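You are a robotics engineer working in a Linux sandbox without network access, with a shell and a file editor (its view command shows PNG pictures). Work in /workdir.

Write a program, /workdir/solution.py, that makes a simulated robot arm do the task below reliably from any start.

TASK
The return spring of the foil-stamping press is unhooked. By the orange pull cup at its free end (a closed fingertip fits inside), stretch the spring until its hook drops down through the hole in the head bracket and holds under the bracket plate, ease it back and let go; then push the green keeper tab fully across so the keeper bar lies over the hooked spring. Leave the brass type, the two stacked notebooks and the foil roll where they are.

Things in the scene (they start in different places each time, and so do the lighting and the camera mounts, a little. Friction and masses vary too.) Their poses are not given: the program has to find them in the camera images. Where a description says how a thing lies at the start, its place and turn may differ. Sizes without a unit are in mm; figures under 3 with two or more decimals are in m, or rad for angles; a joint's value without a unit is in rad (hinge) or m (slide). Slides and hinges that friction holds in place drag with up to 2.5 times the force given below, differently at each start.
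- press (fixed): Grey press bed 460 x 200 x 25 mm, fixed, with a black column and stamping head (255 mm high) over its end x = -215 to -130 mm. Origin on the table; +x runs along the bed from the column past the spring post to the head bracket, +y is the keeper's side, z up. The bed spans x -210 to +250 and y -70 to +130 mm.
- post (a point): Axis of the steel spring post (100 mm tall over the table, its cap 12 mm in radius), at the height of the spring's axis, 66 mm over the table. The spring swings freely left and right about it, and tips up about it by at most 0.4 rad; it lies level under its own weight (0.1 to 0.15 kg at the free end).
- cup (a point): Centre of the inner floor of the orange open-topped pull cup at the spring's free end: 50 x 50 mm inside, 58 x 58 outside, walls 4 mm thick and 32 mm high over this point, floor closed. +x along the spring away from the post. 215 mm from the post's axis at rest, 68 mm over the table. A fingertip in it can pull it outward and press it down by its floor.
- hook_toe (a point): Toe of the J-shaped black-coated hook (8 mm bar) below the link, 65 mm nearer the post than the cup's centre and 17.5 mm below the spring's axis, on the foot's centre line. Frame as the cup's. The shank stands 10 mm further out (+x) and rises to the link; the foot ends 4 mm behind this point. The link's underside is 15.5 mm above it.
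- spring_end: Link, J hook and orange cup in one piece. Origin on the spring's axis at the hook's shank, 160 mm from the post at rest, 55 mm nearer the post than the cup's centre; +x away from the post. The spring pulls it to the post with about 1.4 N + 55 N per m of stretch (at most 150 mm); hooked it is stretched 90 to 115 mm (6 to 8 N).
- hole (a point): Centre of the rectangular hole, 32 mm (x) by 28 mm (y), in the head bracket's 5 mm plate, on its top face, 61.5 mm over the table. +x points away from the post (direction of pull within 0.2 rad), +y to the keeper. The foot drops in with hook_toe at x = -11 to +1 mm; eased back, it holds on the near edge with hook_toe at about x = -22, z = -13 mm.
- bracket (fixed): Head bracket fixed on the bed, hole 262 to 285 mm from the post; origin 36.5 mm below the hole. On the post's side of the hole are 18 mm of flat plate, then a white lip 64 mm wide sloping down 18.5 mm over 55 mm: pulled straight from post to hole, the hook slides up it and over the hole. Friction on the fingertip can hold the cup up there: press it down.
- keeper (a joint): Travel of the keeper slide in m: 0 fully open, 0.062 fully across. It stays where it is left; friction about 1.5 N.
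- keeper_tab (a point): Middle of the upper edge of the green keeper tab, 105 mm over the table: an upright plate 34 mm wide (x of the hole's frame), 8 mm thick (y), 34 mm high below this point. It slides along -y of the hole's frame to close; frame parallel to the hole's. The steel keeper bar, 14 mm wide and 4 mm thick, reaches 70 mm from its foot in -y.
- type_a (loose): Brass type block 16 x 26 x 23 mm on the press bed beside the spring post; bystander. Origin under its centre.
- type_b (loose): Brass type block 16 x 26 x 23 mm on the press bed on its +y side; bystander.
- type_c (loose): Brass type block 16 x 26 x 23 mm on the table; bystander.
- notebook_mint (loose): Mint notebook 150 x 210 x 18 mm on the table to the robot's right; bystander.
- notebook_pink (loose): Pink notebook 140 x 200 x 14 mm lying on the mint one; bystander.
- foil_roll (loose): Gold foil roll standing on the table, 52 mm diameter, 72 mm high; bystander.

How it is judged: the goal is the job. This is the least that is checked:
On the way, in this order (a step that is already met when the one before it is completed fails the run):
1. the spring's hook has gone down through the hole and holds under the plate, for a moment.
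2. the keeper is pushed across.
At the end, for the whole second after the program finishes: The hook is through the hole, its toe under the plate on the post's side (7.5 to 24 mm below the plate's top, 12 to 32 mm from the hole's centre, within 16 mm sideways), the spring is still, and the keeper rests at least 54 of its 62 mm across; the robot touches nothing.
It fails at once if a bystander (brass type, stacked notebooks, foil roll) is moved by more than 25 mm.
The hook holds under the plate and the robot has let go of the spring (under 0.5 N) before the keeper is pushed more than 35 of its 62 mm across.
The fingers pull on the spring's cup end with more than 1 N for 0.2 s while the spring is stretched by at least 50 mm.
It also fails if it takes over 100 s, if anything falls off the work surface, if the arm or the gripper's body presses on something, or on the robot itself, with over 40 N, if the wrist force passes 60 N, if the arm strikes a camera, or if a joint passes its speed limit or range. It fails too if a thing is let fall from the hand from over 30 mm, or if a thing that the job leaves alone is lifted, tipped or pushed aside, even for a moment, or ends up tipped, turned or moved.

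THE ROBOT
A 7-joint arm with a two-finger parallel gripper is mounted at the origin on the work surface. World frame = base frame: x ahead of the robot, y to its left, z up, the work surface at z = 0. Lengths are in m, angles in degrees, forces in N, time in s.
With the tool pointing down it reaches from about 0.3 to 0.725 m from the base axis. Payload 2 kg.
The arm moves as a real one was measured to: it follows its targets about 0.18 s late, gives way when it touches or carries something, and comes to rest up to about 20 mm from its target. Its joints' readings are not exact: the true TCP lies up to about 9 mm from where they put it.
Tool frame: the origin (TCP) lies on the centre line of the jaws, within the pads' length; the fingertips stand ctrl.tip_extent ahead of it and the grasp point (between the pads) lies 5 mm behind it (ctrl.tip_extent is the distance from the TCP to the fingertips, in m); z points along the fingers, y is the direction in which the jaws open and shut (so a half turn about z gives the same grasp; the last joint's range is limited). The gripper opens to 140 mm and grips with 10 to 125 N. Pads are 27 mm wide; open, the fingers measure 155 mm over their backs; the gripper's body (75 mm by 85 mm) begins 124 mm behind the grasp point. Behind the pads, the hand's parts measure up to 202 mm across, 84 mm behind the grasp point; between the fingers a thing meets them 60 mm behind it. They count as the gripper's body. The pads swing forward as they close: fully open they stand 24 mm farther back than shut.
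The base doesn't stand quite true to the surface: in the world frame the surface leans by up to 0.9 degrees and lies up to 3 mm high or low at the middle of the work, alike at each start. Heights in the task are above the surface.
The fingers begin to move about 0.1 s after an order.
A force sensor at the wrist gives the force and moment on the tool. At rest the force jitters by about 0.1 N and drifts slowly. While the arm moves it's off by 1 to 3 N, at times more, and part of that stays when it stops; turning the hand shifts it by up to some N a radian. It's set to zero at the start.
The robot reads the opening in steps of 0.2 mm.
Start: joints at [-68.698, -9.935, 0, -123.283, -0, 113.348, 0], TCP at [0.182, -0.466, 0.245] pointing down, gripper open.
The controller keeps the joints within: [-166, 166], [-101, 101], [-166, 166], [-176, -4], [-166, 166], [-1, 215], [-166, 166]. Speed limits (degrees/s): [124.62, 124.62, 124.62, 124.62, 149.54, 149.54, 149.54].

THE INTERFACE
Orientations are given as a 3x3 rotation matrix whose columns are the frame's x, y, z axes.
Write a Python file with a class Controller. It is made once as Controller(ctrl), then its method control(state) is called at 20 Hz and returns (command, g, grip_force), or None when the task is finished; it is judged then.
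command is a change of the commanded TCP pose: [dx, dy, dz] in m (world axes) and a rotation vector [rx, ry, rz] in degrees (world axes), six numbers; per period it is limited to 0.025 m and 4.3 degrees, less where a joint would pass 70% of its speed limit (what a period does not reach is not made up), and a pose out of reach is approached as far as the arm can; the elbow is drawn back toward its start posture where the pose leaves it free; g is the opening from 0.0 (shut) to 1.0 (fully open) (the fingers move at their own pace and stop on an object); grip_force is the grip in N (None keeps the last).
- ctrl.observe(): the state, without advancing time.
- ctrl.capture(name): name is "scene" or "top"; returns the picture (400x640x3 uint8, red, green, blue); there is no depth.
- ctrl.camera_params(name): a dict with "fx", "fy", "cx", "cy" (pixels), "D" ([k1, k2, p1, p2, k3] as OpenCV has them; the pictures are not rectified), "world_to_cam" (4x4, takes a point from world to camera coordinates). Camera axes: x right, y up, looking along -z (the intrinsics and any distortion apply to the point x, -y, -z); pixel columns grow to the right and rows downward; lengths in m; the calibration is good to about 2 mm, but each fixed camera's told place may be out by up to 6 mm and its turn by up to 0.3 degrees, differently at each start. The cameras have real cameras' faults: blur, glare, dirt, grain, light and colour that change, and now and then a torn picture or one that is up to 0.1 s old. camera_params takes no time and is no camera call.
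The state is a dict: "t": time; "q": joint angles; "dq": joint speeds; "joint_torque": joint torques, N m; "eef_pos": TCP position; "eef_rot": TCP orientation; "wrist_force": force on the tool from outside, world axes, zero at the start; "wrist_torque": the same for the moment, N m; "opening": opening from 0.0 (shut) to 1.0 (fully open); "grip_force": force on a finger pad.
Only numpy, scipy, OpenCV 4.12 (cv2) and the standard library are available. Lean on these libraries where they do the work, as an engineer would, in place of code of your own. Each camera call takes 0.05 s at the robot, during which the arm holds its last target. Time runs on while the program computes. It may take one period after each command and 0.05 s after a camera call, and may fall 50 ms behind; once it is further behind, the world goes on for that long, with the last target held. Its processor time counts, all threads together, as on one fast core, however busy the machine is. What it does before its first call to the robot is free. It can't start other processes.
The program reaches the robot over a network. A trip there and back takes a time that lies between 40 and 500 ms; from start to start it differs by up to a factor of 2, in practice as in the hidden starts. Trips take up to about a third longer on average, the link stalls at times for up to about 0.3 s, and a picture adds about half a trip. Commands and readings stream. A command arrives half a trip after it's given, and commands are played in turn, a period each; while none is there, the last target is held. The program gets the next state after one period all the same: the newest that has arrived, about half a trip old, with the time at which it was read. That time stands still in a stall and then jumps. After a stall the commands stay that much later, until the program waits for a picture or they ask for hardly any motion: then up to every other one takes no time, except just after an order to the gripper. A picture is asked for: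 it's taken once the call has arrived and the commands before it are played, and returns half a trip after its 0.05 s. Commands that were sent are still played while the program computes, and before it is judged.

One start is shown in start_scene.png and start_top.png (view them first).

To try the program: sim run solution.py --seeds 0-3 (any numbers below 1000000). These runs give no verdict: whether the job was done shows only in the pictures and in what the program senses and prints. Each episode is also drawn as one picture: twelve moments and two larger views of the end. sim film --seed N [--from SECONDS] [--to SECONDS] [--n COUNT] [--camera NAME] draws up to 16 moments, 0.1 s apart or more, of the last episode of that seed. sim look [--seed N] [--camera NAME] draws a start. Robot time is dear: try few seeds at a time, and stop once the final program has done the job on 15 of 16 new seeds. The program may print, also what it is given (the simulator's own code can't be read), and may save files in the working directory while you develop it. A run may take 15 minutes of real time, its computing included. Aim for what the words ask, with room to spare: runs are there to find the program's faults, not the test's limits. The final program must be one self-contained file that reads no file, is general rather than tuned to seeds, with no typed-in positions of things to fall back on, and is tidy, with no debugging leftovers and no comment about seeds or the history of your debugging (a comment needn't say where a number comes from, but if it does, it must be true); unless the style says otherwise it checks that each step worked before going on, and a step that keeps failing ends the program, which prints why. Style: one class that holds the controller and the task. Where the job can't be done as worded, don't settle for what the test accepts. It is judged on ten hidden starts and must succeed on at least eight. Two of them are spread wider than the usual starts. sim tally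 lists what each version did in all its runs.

View /workdir/start_scene.png

View /workdir/start_top.png

```bash
cd /workdir; ls -la; sim --help; sim run --help; sim look --help; sim film --help; nproc; python3 -c "import cv2,scipy,numpy;print(cv2.__version__,scipy.__version__,numpy.__version__)"; python3 -c "import matplotlib"
```

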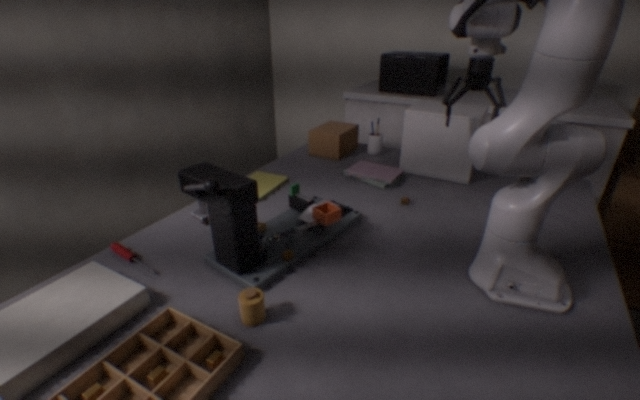

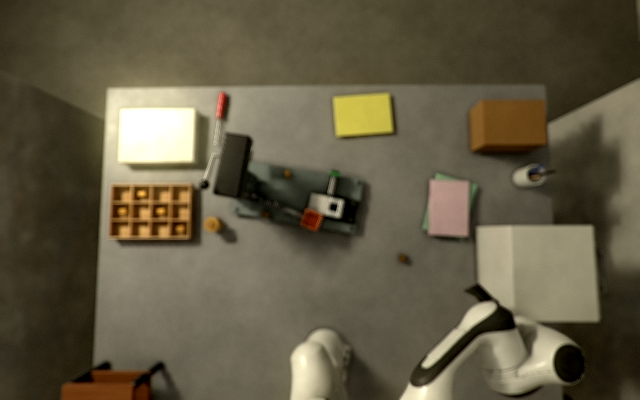

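```text
total 648
drwxr-xr-x  3 agent agent   4096 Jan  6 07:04 .
drwxr-xr-x 23 root  root    4096 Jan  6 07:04 ..
drwxr-xr-x  2 agent agent   4096 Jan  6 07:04 pics
-rw-r--r--  1 agent agent 338290 Jan  1  1970 start_scene.png
-rw-r--r--  1 agent agent 310047 Jan  1  1970 start_top.png
usage: sim [-h] {run,look,film,tally} ...

positional arguments:
  {run,look,film,tally}

options:
  -h, --help            show this help message and exit
usage: sim run [-h] [--seeds SEEDS] [--film] program

positional arguments:
  program

options:
  -h, --help     show this help message and exit
  --seeds SEEDS
  --film
usage: sim look [-h] [--seed SEED] [--camera CAMERA]

options:
  -h, --help       show this help message and exit
  --seed SEED
  --camera CAMERA
usage: sim film [-h] [--seed SEED] [--from START] [--to STOP] [--n N]
                [--camera CAMERA]

options:
  -h, --help       show this help message and exit
  --seed SEED
  --from START
  --to STOP
  --n N
  --camera CAMERA
4
4.12.0 1.16.1 2.3.5
Traceback (most recent call last):
  File "<string>", line 1, in <module>
    import matplotlib
ModuleNotFoundError: No module named 'matplotlib'
```

```bash
cd /workdir; mkdir -p data; cat > grab.py <<'E'
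import numpy as np, pickle, time, os
class Controller:
    def __init__(s,ctrl):
        s.c=ctrl
    def control(s,st):
        c=s.c
        d={'st':st,'tip':c.tip_extent}
        for n in('scene','top'):
            d[n+'_p']=c.camera_params(n); d[n]=[]
            for i in range(4):
                d[n].append(c.capture(n)); print(n,c.observe()['t'])
        print(st,c.tip_extent,d['scene_p'],d['top_p'],[a for a in dir(c) if a[0]!='_'])
        k=int(abs(d['top_p']['world_to_cam'][0][3]*1e6))
        pickle.dump(d,open('data/g_%d_%d.pkl'%(time.time()*1000,k),'wb'))
        return None
E
sim run grab.py --seeds 0-1; ls data pics
```

```text
seed 0: ran (8.51 s)
  peaks (forces smoothed over 0.04 s; joint_speed as a share of its limit): {'wrist_N': 0.05, 'joint_speed': 0.0}
  printed:
    scene 0.5833
    scene 1.4583
    scene 2.425
    scene 3.2917
    top 4.2083
    top 5.025
    top 6.0083
    top 6.8667
    {'t': 0.0, 'q': array([-6.86981619e+01, -9.51318997e+00,  2.27384092e-03, -1.23238580e+02,
           -7.79025404e-06,  1.13355820e+02,  1.02016787e-03]), 'dq': array([-3.95292230e-02, -3.57908847e-02, -2.30366300e-02,  1.67576277e-02,
            1.81024251e-02,  2.83985050e-02,  8.55855414e-05]), 'joint_torque': array([ -0.27181352, -26.5937896 ,  -0.46890661,  24.43504982,
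             0.63960087,   2.69260976,  -0.09546281]), 'eef_pos': array([ 0.18155071, -0.46555725,  0.2418865 ]), 'eef_rot': array([[ 3.63293451e-01, -9.31671803e-01, -2.34969065e-03],
           [-9.31652437e-01, -3.63301049e-01,  6.00698031e-03],
           [-6.45017926e-03,  6.79841331e-06, -9.99979197e-01]]), 'wrist_force': array([0., 0., 0.]), 'wrist_torque': array([-0.00382859, -0.00247647, -0.00575881]), 'grip_force': 0.0, 'opening': 0.9999428571428571} 0.014 {'fx': 358.1666666666667, 'fy': 358.00000000000006, 'cx': 320.3333333333333, 'cy': 199.83333333333334, 'D': array([-0.028 ,  0.0185,  0.    ,  0.    ,  0.    ]), 'world_to_cam': array([[-0.87065311, -0.49186984, -0.00521725,  0.43068284],
           [ 0.23215646, -0.42024202,  0.8772115 , -0.18854048],
           [-0.43366639,  0.76253571,  0.48007578, -0.91919269],
           [ 0.        ,  0.        ,  0.        ,  1.        ]])} {'fx': 359.50000000000006, 'fy': 359.11111111111114, 'cx': 327.5388888888889, 'cy': 200.0, 'D': array([-5.457e-02,  6.415e-02,  2.800e-04, -1.000e-05, -2.073e-02]), 'world_to_cam': array([[-0.00733694, -0.99996503, -0.00401463, -0.02411539],
           [ 0.9947469 , -0.00770845,  0.10207445, -0.52643919],
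           [-0.10210183, -0.00324463,  0.99476866, -1.25607274],
           [ 0.        ,  0.        ,  0.        ,  1.        ]])} ['IKError', 'camera_params', 'capture', 'observe', 'tip_extent']
seed 1: ran (6.67 s)
  peaks (forces smoothed over 0.04 s; joint_speed as a share of its limit): {'wrist_N': 0.05, 'joint_speed': 0.0}
  printed:
    scene 0.4583
    scene 1.0167
    scene 1.8083
    scene 2.4583
    top 3.1417
    top 3.7833
    top 4.425
    top 5.175
    {'t': 0.0, 'q': array([-6.86975041e+01, -9.51258713e+00,  1.35649455e-03, -1.23239235e+02,
            1.78027291e-04,  1.13357560e+02, -2.80001781e-04]), 'dq': array([-0.03442855, -0.02283701,  0.04351152,  0.04693294,  0.02248087,
            0.00192204,  0.01007873]), 'joint_torque': array([ -0.27000132, -26.58030515,  -0.46242414,  24.45110156,
             0.65161265,   2.69778874,  -0.09567394]), 'eef_pos': array([ 0.1815514 , -0.46556184,  0.24187847]), 'eef_rot': array([[ 3.63309415e-01, -9.31665598e-01, -2.34136710e-03],
           [-9.31646270e-01, -3.63316959e-01,  6.00119119e-03],
           [-6.44176176e-03,  1.03666888e-06, -9.99979252e-01]]), 'wrist_force': array([0., 0., 0.]), 'wrist_torque': array([ 0.00568285, -0.01300209,  0.0038468 ]), 'grip_force': 0.0, 'opening': 0.9999428571428571} 0.014 {'fx': 358.1666666666667, 'fy': 358.00000000000006, 'cx': 320.3333333333333, 'cy': 199.83333333333334, 'D': array([-0.028 ,  0.0185,  0.    ,  0.    ,  0.    ]), 'world_to_cam': array([[-0.86189673, -0.50703813, -0.00680911,  0.43579521],
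           [ 0.22997278, -0.40282   ,  0.8859168 , -0.18348904],
           [-0.45193644,  0.76200288,  0.4637942 , -0.87306697],
           [ 0.        ,  0.        ,  0.        ,  1.        ]])} {'fx': 359.50000000000006, 'fy': 359.11111111111114, 'cx': 327.5388888888889, 'cy': 200.0, 'D': array([-5.457e-02,  6.415e-02,  2.800e-04, -1.000e-05, -2.073e-02]), 'world_to_cam': array([[-0.020047  , -0.9997585 , -0.00900357, -0.00230001],
           [ 0.9936233 , -0.02092174,  0.11079272, -0.52231874],
           [-0.11095433, -0.0067251 ,  0.99380275, -1.27416185],
           [ 0.        ,  0.        ,  0.        ,  1.        ]])} ['IKError', 'camera_params', 'capture', 'observe', 'tip_extent']
2 run
data:
g_1799219098429_2300.pkl
g_1799219100739_24115.pkl

pics:
```

```bash
cd /workdir; sed -i '/print(st/d; s/; print(n,c.observe()\[.t.\])//' grab.py; rm data/*; for s in 0 1 2 3 4 5 6 7 8 9 10 11; do sim run grab.py --seeds $s | head -1; mv data/g_* data/s$s.pkl; done
cat > lib.py <<'E'
import numpy as np, cv2, pickle
def load(s): return pickle.load(open(f'data/s{s}.pkl','rb'))
def proj(p,X):
    X=np.atleast_2d(X); W=p['world_to_cam']; c=(X@W[:3,:3].T+W[:3,3])*[1,-1,-1]
    K=np.array([[p['fx'],0,p['cx']],[0,p['fy'],p['cy']],[0,0,1]])
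    return cv2.projectPoints(c,np.zeros(3),np.zeros(3),K,p['D'])[0][:,0]
def crop(im,c,w,h,k):
    M=np.array([[k,0,-k*(c[0]-w/2)],[0,k,-k*(c[1]-h/2)]],float)
    return cv2.warpAffine(im,M,(w*k,h*k),flags=cv2.INTER_CUBIC)
def gam(im,g=0.7): return (255*(np.clip(im,0,255)/255.)**g).astype(np.uint8)
def save(n,im): cv2.imwrite(n,np.ascontiguousarray(im[...,::-1]))
def grid(L,n):
    while len(L)%n: L=L+[L[0]*0]
    return np.vstack([np.hstack(L[i:i+n]) for i in range(0,len(L),n)])
E
python3 -c "
from lib import *
for n in('top','scene'):
  L=[]
  for s in range(12):
    d=load(s); im=np.median(d[n],0); L.append(crop(gam(im),proj(d[n+'_p'],[.52,0,.05])[0],220,140,2))
  save('pics/'+n+'.png',grid(L,4))
"
```

View /workdir/pics/top.png

View /workdir/pics/scene.png

```text
seed 0: ran (8.51 s)
seed 1: ran (6.67 s)
seed 2: ran (5.95 s)
seed 3: ran (8.2 s)
seed 4: ran (6.87 s)
seed 5: ran (6.37 s)
seed 6: ran (7.25 s)
seed 7: ran (8.31 s)
seed 8: ran (6.79 s)
seed 9: ran (8.21 s)
seed 10: ran (7.07 s)
seed 11: ran (8.05 s)
```

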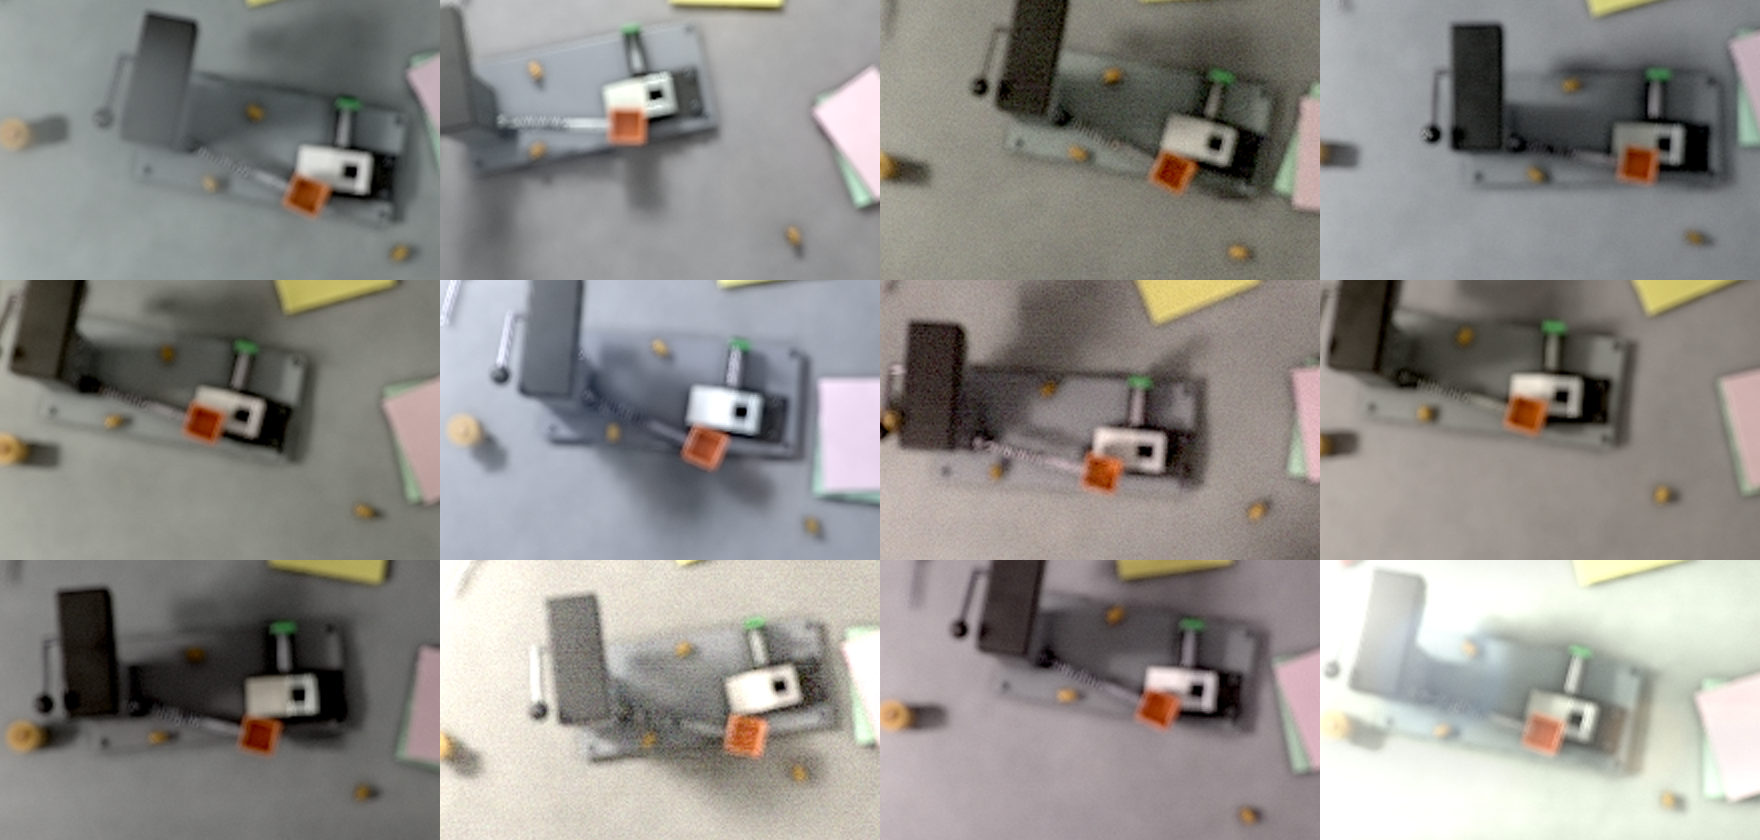

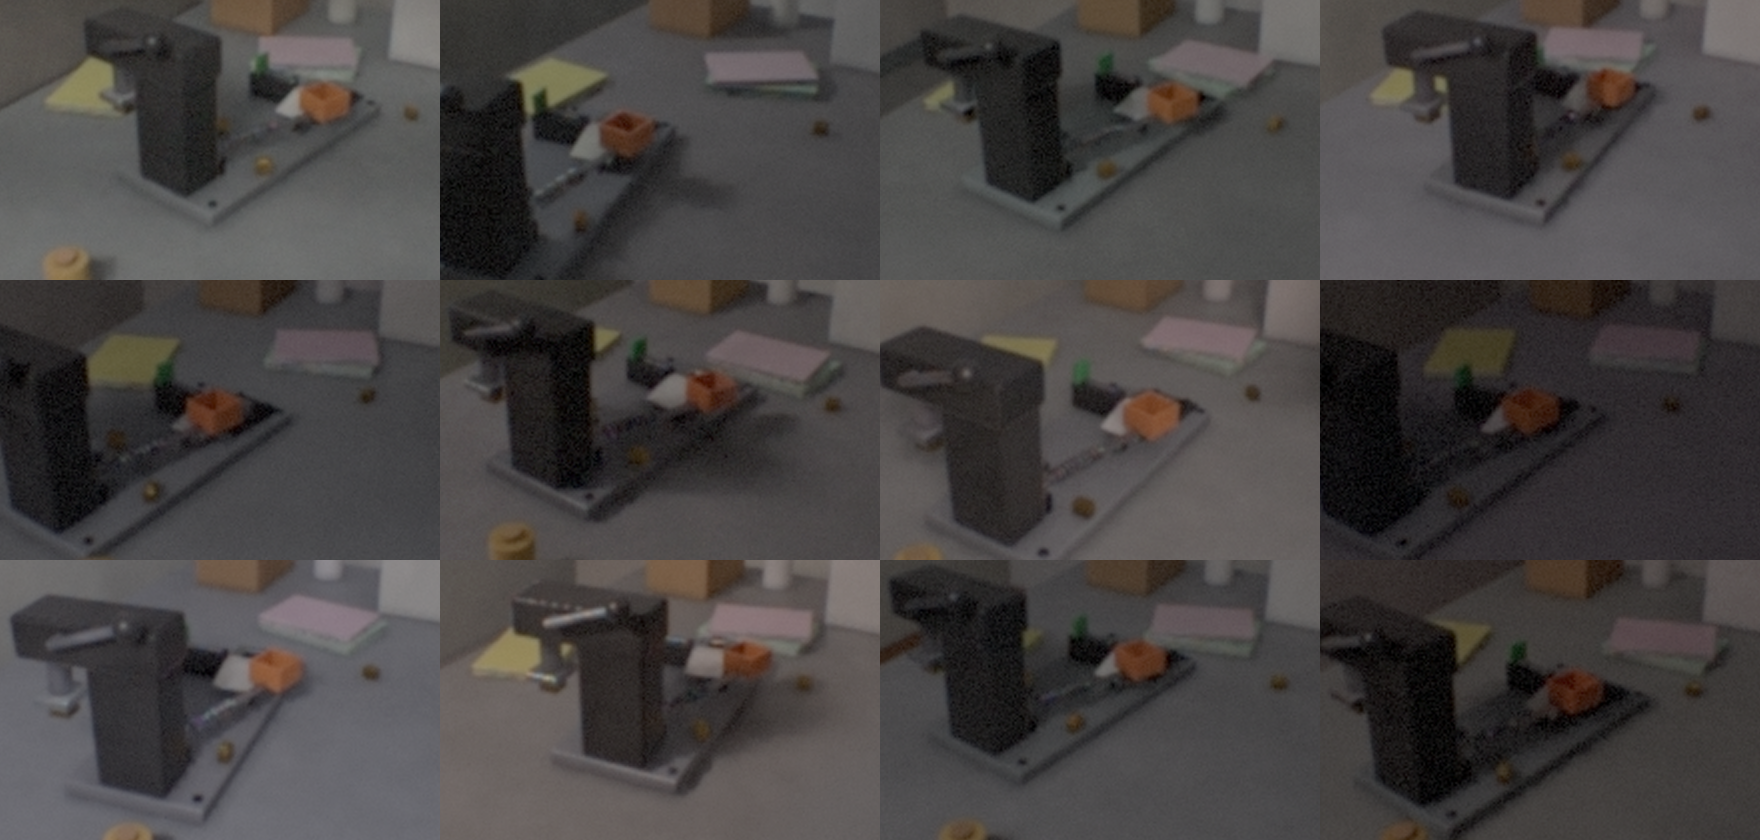

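```bash
cd /workdir; cat >> lib.py <<'E'
def ortho(p,im,c,z,half=(.12,.12),res=.0005,yaw=0):
    u=np.arange(-half[0],half[0],res); v=np.arange(half[1],-half[1],-res)
    U,V=np.meshgrid(u,v); cs,sn=np.cos(yaw),np.sin(yaw)
    X=np.stack([c[0]+cs*U-sn*V,c[1]+sn*U+cs*V,0*U+z],-1)
    px=proj(p,X.reshape(-1,3)).reshape(*U.shape,2).astype(np.float32)
    return cv2.remap(im.astype(np.float32),px[...,0],px[...,1],cv2.INTER_CUBIC)
def back(p,uv,z):
    K=np.array([[p['fx'],0,p['cx']],[0,p['fy'],p['cy']],[0,0,1]])
    n=cv2.undistortPoints(np.array(uv,float).reshape(-1,1,2),K,p['D'])[0,0]
    T=np.linalg.inv(p['world_to_cam']); r=T[:3,:3]@[n[0],-n[1],-1]; o=T[:3,3]
    return o+r*(z-o[2])/r[2]
E
python3 -c "
from lib import *
hp=[(350,172),(655,94),(1215,143),(1663,138),(243,415),(740,411),(1145,451),(1560,397),(298,695),(780,686),(1197,691),(1574,720)]
L=[];F=[]
for s in range(12):
    d=load(s);p=d['top_p']; im=np.mean(d['top'],0); c=proj(p,[.52,0,.05])[0]
    uv=np.array([hp[s][0]%440,hp[s][1]%280])/2+c-[110,70]
    h=back(p,uv,.0615); print(s,h)
    L.append(gam(ortho(p,im,h+[.02,.02,0],.0615,(.11,.13),yaw=-np.pi/2),.8))
    F.append(cv2.resize(d['top'][0],(480,300)))
save('pics/o.png',grid(L,4));save('pics/f.png',grid(F,4))
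"
```

View /workdir/pics/o.png

View /workdir/pics/f.png

```text
0 [ 0.46146488 -0.22474415  0.0615    ]
1 [0.60138708 0.00714837 0.0615    ]
2 [ 0.51679167 -0.20461711  0.0615    ]
3 [ 0.52738719 -0.2179962   0.0615    ]
4 [ 0.52806084 -0.04097554  0.0615    ]
5 [ 0.53258642 -0.14091682  0.0615    ]
6 [ 0.4656329  -0.07973817  0.0615    ]
7 [ 0.56022888 -0.0340802   0.0615    ]
8 [ 0.53121871 -0.13724931  0.0615    ]
9 [ 0.53796582 -0.21396846  0.0615    ]
10 [ 0.53937123 -0.17240544  0.0615    ]
11 [ 0.48258741 -0.0604246   0.0615    ]
```

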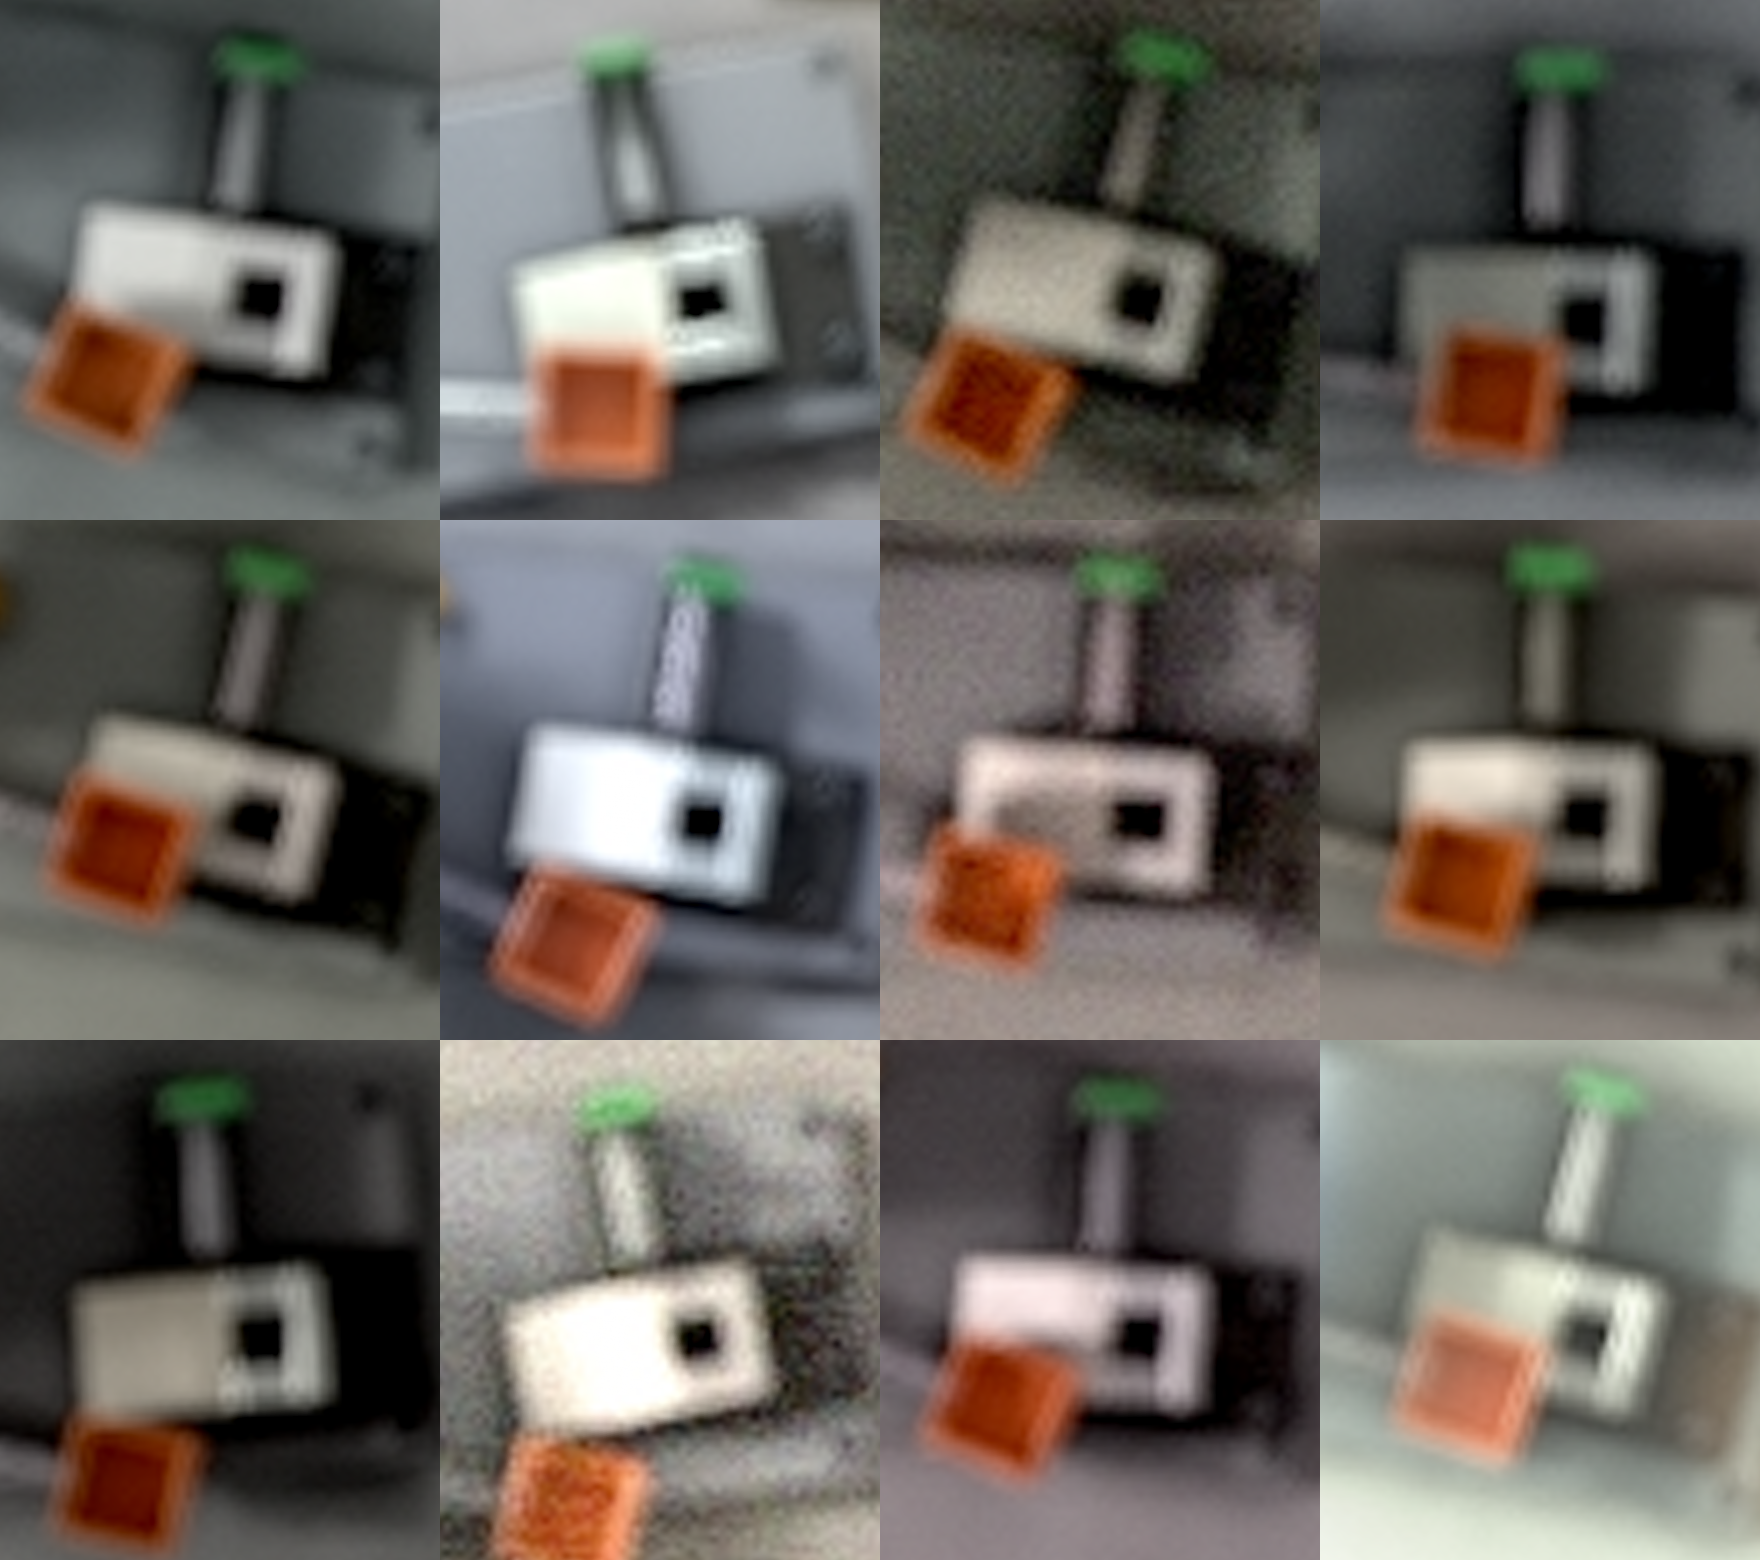

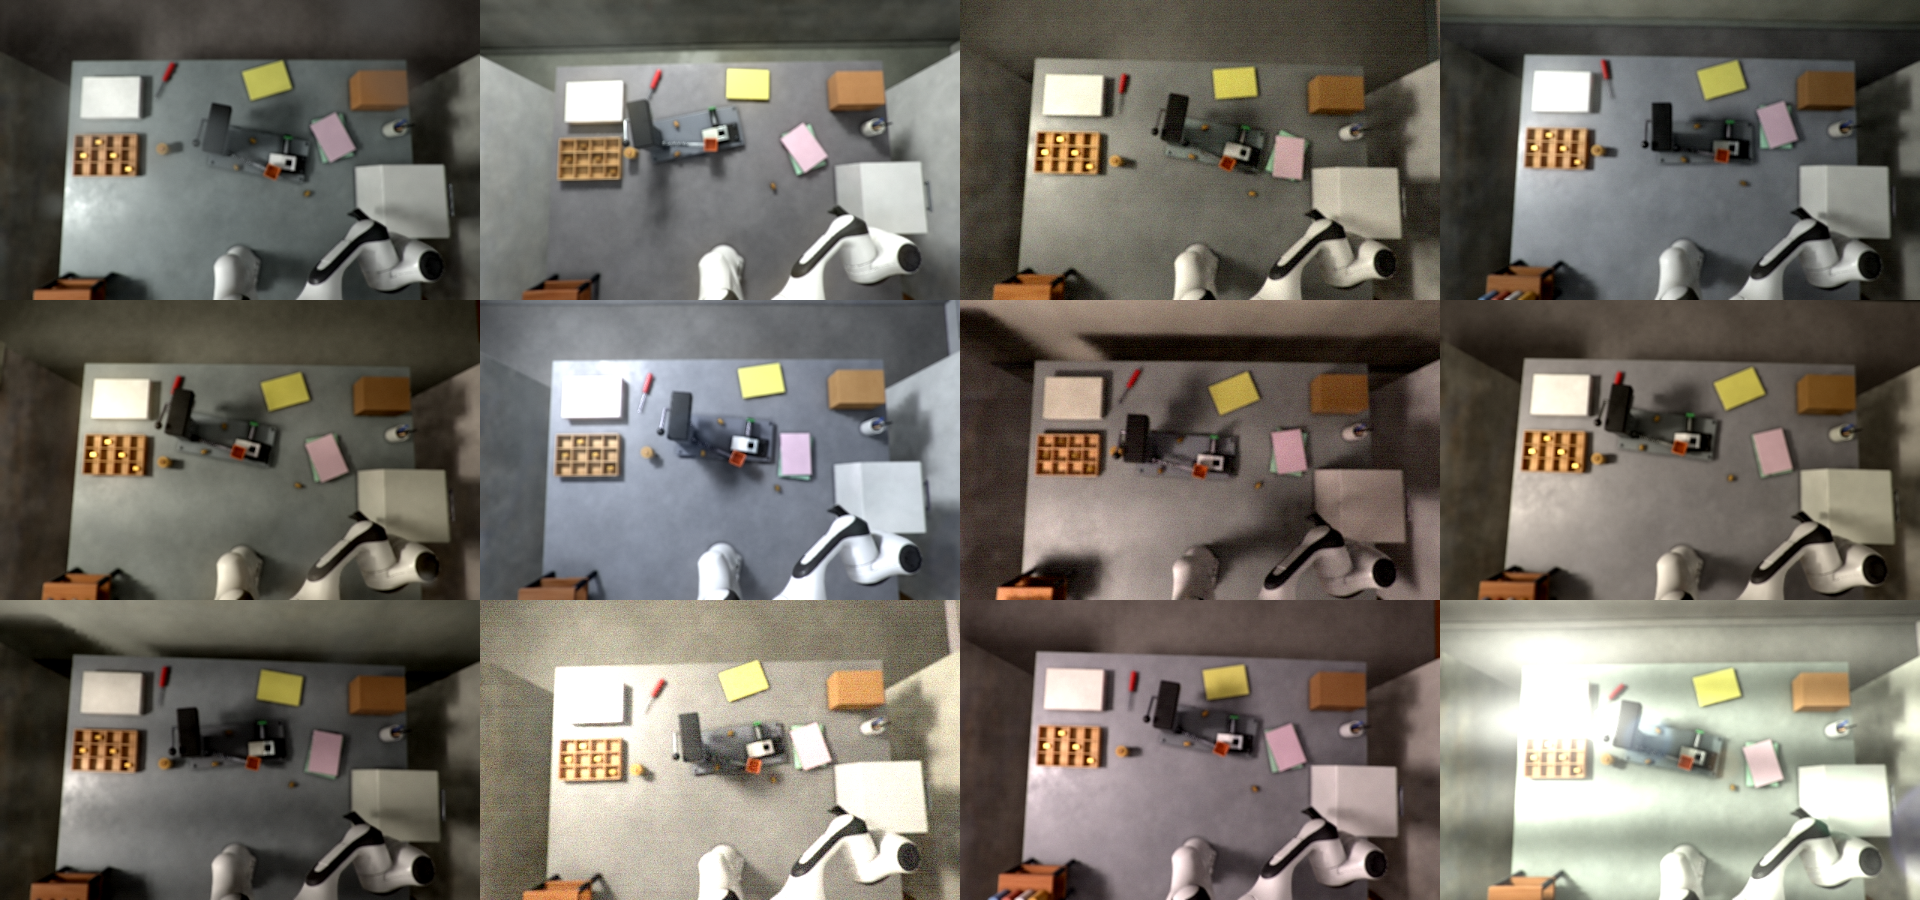

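```bash
cd /workdir; cat > col.py <<'E'
from lib import *
L=[]
for s in range(12):
    d=load(s);p=d['top_p']; im=np.median(d['top'],0)
    o=ortho(p,im,[.52,0],.09,(.55,.3),.003,-np.pi/2)
    med=np.median(o.reshape(-1,3),0); o=o*med.mean()/med
    R,G,B=o.transpose(2,0,1)
    org=np.minimum(R-G-.6*(G-B),2*(R-B)-1.5*(R-G)); grn=G-np.maximum(R,B)
    print(s,med.round(),org.max().round(),grn.max().round(), [np.abs(f-im).mean().round(1) for f in d['top']],[f.mean().round(1) for f in d['scene']])
    L.append(np.clip(np.stack([org*3,grn*4,G*.3],-1),0,255).astype(np.uint8))
save('pics/c.png',grid(L,4))
E
python3 col.py
```

View /workdir/pics/c.png

```text
0 [103. 109. 104.] 62.0 36.0 [np.float64(1.6), np.float64(2.6), np.float64(2.0), np.float64(2.0)] [np.float64(64.0), np.float64(64.0), np.float64(64.7), np.float64(62.5)]
1 [128. 127. 127.] 74.0 47.0 [np.float64(0.8), np.float64(0.8), np.float64(0.8), np.float64(0.8)] [np.float64(45.6), np.float64(47.5), np.float64(46.7), np.float64(45.4)]
2 [99. 95. 83.] 67.0 46.0 [np.float64(8.9), np.float64(5.2), np.float64(5.4), np.float64(4.9)] [np.float64(49.5), np.float64(50.3), np.float64(49.6), np.float64(49.6)]
3 [110. 112. 111.] 71.0 43.0 [np.float64(3.3), np.float64(2.7), np.float64(3.3), np.float64(4.5)] [np.float64(60.1), np.float64(60.3), np.float64(60.1), np.float64(59.1)]
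4 [99. 98. 86.] 68.0 40.0 [np.float64(2.5), np.float64(6.1), np.float64(5.7), np.float64(3.0)] [np.float64(38.7), np.float64(38.9), np.float64(39.0), np.float64(39.0)]
5 [133. 139. 151.] 87.0 53.0 [np.float64(0.7), np.float64(0.7), np.float64(0.7), np.float64(0.7)] [np.float64(42.4), np.float64(42.5), np.float64(43.7), np.float64(42.8)]
6 [122. 108.  98.] 76.0 46.0 [np.float64(12.5), np.float64(4.7), np.float64(5.2), np.float64(7.4)] [np.float64(72.6), np.float64(70.1), np.float64(71.0), np.float64(71.6)]
7 [110. 102.  93.] 60.0 55.0 [np.float64(0.9), np.float64(0.9), np.float64(1.0), np.float64(1.4)] [np.float64(21.5), np.float64(21.6), np.float64(21.6), np.float64(22.1)]
8 [79. 77. 72.] 58.0 41.0 [np.float64(4.8), np.float64(5.0), np.float64(7.2), np.float64(4.2)] [np.float64(80.0), np.float64(80.0), np.float64(79.9), np.float64(78.9)]
9 [199. 189. 171.] 88.0 67.0 [np.float64(7.9), np.float64(8.0), np.float64(7.9), np.float64(7.9)] [np.float64(67.0), np.float64(65.8), np.float64(65.0), np.float64(65.8)]
10 [126. 112. 112.] 73.0 41.0 [np.float64(1.3), np.float64(8.6), np.float64(1.3), np.float64(2.9)] [np.float64(49.1), np.float64(49.4), np.float64(48.6), np.float64(49.3)]
11 [225. 233. 209.] 91.0 46.0 [np.float64(15.6), np.float64(11.6), np.float64(15.3), np.float64(17.3)] [np.float64(31.3), np.float64(32.3), np.float64(31.9), np.float64(31.9)]
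```

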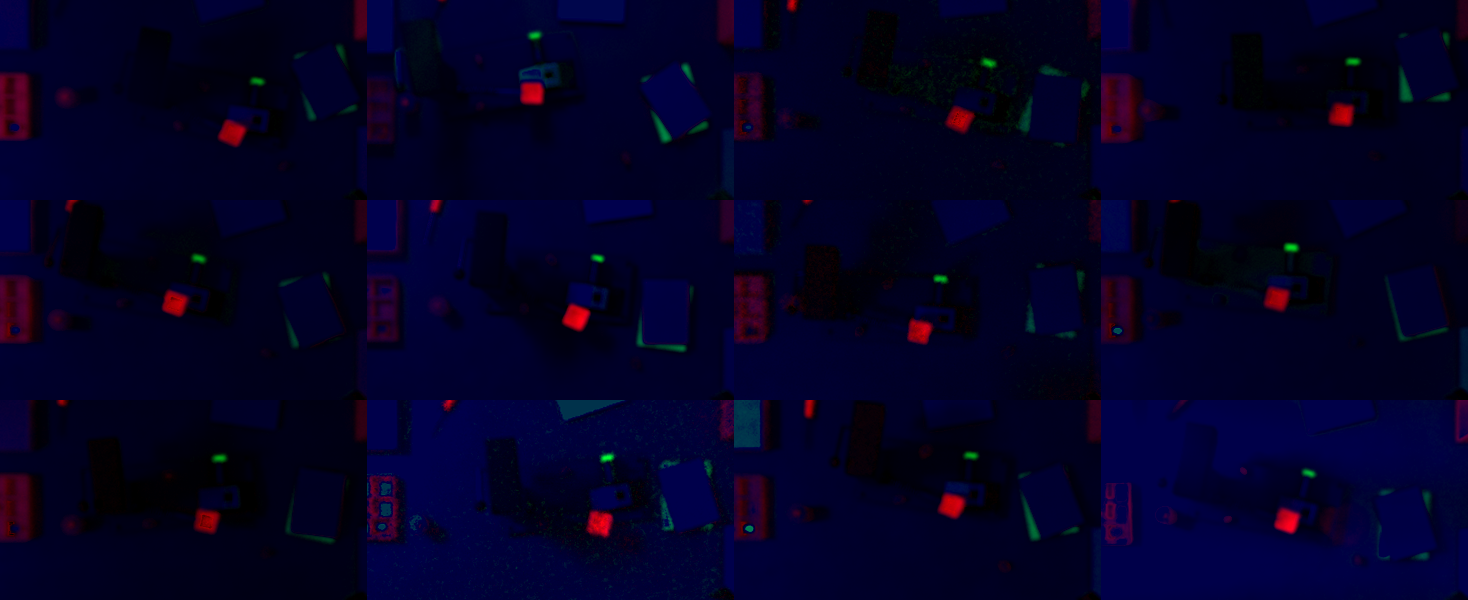

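```bash
cd /workdir; cat > proto.py <<'E'
from lib import *
from scipy.optimize import least_squares
from scipy.special import ndtr
from scipy import ndimage as ni
import itertools,time
def place(pose,pts):
    x,y,a=pose; c,s=np.cos(a),np.sin(a); pts=np.atleast_2d(pts)
    return pts@np.array([[c,s,0],[-s,c,0],[0,0,1]])+[x,y,0]
def box(x,y,z): return np.array(list(itertools.product(x,y,z)))
def cover(p,pts,pix,blur):
    uv=proj(p,pts); uv=uv[cv2.convexHull(uv.astype(np.float32),returnPoints=False)[:,0]]
    e=np.roll(uv,-1,0)-uv; n=np.c_[-e[:,1],e[:,0]]/np.linalg.norm(e,axis=1)[:,None]
    d=pix@n.T-(uv*n).sum(1)
    out=np.linalg.norm(np.minimum(d,0),axis=1)
    return ndtr(d.min(1)/blur)
def win(p,pts,m):
    M=np.zeros((400,640),np.uint8); cv2.fillConvexPoly(M,cv2.convexHull(np.round(proj(p,pts)).astype(np.int32)),1)
    return cv2.dilate(M,cv2.getStructuringElement(cv2.MORPH_ELLIPSE,(2*m+1,2*m+1)))>0
def fit(p,sig,mask,shapes,x0,sc):
    v,u=np.nonzero(mask); pix=np.c_[u,v].astype(float); y=sig[mask]
    def res(x):
        A=np.column_stack([np.ones(len(y))]+[cover(p,s,pix,x[-1]) for s in shapes(x[:-1])])
        k=np.linalg.lstsq(A,y,rcond=None)[0]; res.k=k
        return A@k-y
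    sc=np.r_[sc,.3]; x0=np.r_[x0,1.]
    r=least_squares(lambda z:res(x0+z*sc),np.zeros(len(x0)),max_nfev=25,xtol=1e-3,ftol=1e-4)
    x=x0+r.x*sc; e=res(x)
    return x,1-e.var()/y.var(),res.k
def wb(im):
    med=np.median(im[::4,::4].reshape(-1,3),0); return im*med.mean()/med
def cupsh(x): return [place(x[:3],box((-.029,.029),(-.029,.029),(.064,.1))),place(x[:3],box((-.025,.025),(-.025,.025),(.1,)))]
if __name__=='__main__':
  H=[(0.46146488,-0.22474415),(0.60138708,0.00714837),(0.51679167,-0.20461711),(0.52738719,-0.2179962),(0.52806084,-0.04097554),(0.53258642,-0.14091682),(0.4656329,-0.07973817),(0.56022888,-0.0340802),(0.53121871,-0.13724931),(0.53796582,-0.21396846),(0.53937123,-0.17240544),(0.48258741,-0.0604246)]
  np.set_printoptions(precision=1,suppress=True,linewidth=200)
  for s in range(12):
    d=load(s);p=d['top_p']; im=wb(np.median(d['top'],0)); R,G,B=im.transpose(2,0,1)
    h=np.r_[H[s],.06]; near=win(p,place([*H[s],0],box((-.13,.15),(-.05,.13),(.08,))),1)
    org=np.minimum(R-G,R-B); grn=G-(R+B)/2
    c=back(p,np.unravel_index(np.argmax(ni.gaussian_filter(org,5)*near),R.shape)[::-1],.085)
    t=back(p,np.unravel_index(np.argmax(ni.gaussian_filter(grn,1.5)*near),R.shape)[::-1],.09)
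    a=np.arctan2(*(t-h)[1::-1])-np.pi/2-.2
    t0=time.time()
    x,q,k=fit(p,org,win(p,cupsh([*c[:2],a])[0],6),cupsh,[*c[:2],a-.2],[.002,.002,.05]); cup=x
    print(s,'cup',x[:2]*1e3,np.degrees(x[2]).round(1),x[3:],round(q,3),round(time.time()-t0,2))
    ps=d['scene_p']; R2,G2,B2=wb(np.median(d['scene'],0)).transpose(2,0,1)
    x,q,k=fit(ps,np.minimum(R2-G2,R2-B2),win(ps,cupsh(cup)[0],7),lambda x:cupsh([*x,cup[2]]),cup[:2],[.002,.002])
    print('   scene',(x[:2]-cup[:2])*1e3,x[2:],round(q,3))
    def br(x): return [place(x[:3],np.r_[box((-.034,),(-x[4],x[4]),(.0615,)),box((-.089,),(-.032,.032),(.043,))]),place(x[:3],box((-.034,x[3]),(-x[4],x[4]),(.0615,))),place(x[:3],box((-.016,.016),(-.014,.014),(.0615,)))]
    x0=[*H[s],a,.034,.034]
    m=win(p,np.vstack(br(x0)),3)&~win(p,cupsh(cup)[0],2)
    x,q,k=fit(p,im.mean(2),m,br,x0,[.002,.002,.03,.002,.002]); hole=x
    print('   hole',x[:2]*1e3,(x[:2]-H[s])*1e3,np.degrees(x[2]).round(1),x[3:5]*1e3,x[5:],round(q,3),k)
    tb=lambda x:[place([*x,hole[2]],box((-.017,.017),(-.004,.004),(.071,.105)))]
    x,q,k=fit(p,grn,win(p,tb(t[:2])[0],5),tb,t[:2],[.002,.002])
    loc=lambda w:place([0,0,-hole[2]],[*(w[:2]-hole[:2]),0])[0,:2]*1e3
    post=place(cup[:3],[-.215,0,0])[0]
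    print('   tab',loc(x),round(q,3),'post',loc(post),'cup',loc(cup), np.linalg.norm(loc(post)).round())
E
python3 proto.py
```

```text
0 cup [ 421.7 -146.6] -113.3 [2.] 0.96 0.03
   scene [-13.5   2.5] [2.2] 0.979
   hole [ 464.4 -221.4] [3.  3.3] -101.9 [34.8 30.6] [1.6] 0.871 [  20.   174.5  159.8 -158.6]
   tab [-23.3 110.7] 0.967 post [-275.1  -14.4] cup [-64.4 -57.2] 276.0
1 cup [543.1  55.2] -91.8 [1.9] 0.968 0.03
   scene [ 2.2 -2.9] [2.1] 0.968
   hole [602.3   8.5] [0.9 1.4] -82.9 [26.  28.8] [1.9] 0.841 [  70.5  180.2  212.7 -255.5]
   tab [-25.1 116.5] 0.948 post [-266.   -19.5] cup [-53.7 -53. ] 267.0
2 cup [ 463. -127.] -114.3 [2.] 0.959 0.04
   scene [-16.6  19.7] [2.] 0.978
   hole [ 516.5 -202.9] [-0.3  1.7] -103.3 [29.3 29.4] [1.7] 0.913 [  10.5  133.2  152.4 -161.3]
   tab [-17.1 115.2] 0.952 post [-272.6  -28.8] cup [-61.5 -69.6] 274.0
3 cup [ 477.9 -172.9] -99.2 [2.] 0.96 0.04
   scene [-2.  15.9] [2.1] 0.953
   hole [ 517.7 -218.4] [-9.7 -0.4] -93.1 [31.7 30.2] [1.1] 0.85 [ 18.1  62.6  94.  -98.1]
   tab [-19.9 118.3] 0.972 post [-257.   -19.1] cup [-43.3 -42.1] 258.0
4 cup [511.1  26.6] -108.3 [1.8] 0.957 0.04
   scene [3.9 2.8] [2.5] 0.965
   hole [529.8 -37.1] [1.7 3.9] -105.9 [32.6 29.7] [1.7] 0.902 [   8.1  145.3  153.4 -164.9]
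   tab [-24.  114.1] 0.964 post [-271.   -26.3] cup [-56.2 -35.4] 272.0
5 cup [469.9 -76.9] -112.8 [1.9] 0.966 0.02
   scene [5.8 1.7] [2.] 0.938
   hole [ 532.3 -142.1] [-0.3 -1.2] -103.0 [27.9 30.8] [1.8] 0.91 [  35.8  215.6  230.8 -239.5]
   tab [-26.3 111.6] 0.963 post [-261.3  -38.6] cup [-49.5 -75.5] 264.0
6 cup [426.5  -5.9] -102.1 [2.1] 0.946 0.05
   scene [7.6 2.1] [2.4] 0.979
   hole [466.6 -75.3] [1.  4.4] -98.1 [35.8 32. ] [1.1] 0.772 [  32.2  133.6  124.  -132.7]
   tab [-23.4 116. ] 0.961 post [-277.6  -34.3] cup [-63.2 -49.4] 280.0
7 cup [525.1  23.1] -103.9 [2.] 0.942 0.04
   scene [-6.2  6. ] [2.3] 0.964
   hole [563.6 -33.8] [3.4 0.3] -95.9 [30.6 28.3] [2.] 0.906 [  11.2  206.9  179.6 -202.6]
   tab [-25.8 113.3] 0.965 post [-265.5  -14.2] cup [-52.6 -44.1] 266.0
8 cup [458.8 -69.5] -101.5 [2.] 0.963 0.03
   scene [ 2.9 -1. ] [2.3] 0.98
   hole [ 531.6 -135.6] [0.4 1.7] -85.4 [32.6 31.4] [1.3] 0.915 [   2.8  116.5  132.4 -119.6]
   tab [-18.7 117.2] 0.962 post [-278.3   -7.7] cup [-71.8 -67.3] 278.0
9 cup [ 451.  -147.9] -101.0 [2.2] 0.952 0.04
   scene [-14.2  12. ] [1.8] 0.928
   hole [ 538.4 -212.9] [0.5 1.1] -80.9 [28.5 32.2] [1.7] 0.916 [  41.4  215.2  225.2 -224.2]
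   tab [-25.4 115.6] 0.938 post [-279.9   -2.1] cup [-78.  -76.1] 280.0
10 cup [ 504.8 -102.6] -109.0 [2.] 0.942 0.03
   scene [0.5 1.9] [2.1] 0.978
   hole [ 542.1 -168.9] [2.8 3.5] -97.6 [32.6 30.2] [1.8] 0.911 [   8.   222.9  189.4 -187.6]
   tab [-23.6 110.6] 0.972 post [-271.5   -3. ] cup [-60.8 -45.8] 272.0
11 cup [457.9  -8.3] -108.8 [1.9] 0.96 0.05
   scene [3.1 7.9] [2.4] 0.971
   hole [486.4 -60.9] [ 3.8 -0.4] -105.6 [30.7 27.4] [1.9] 0.845 [  70.4   91.3  201.1 -228.5]
   tab [-19.8 114.6] 0.965 post [-257.6  -29.7] cup [-42.9 -41.5] 259.0
```

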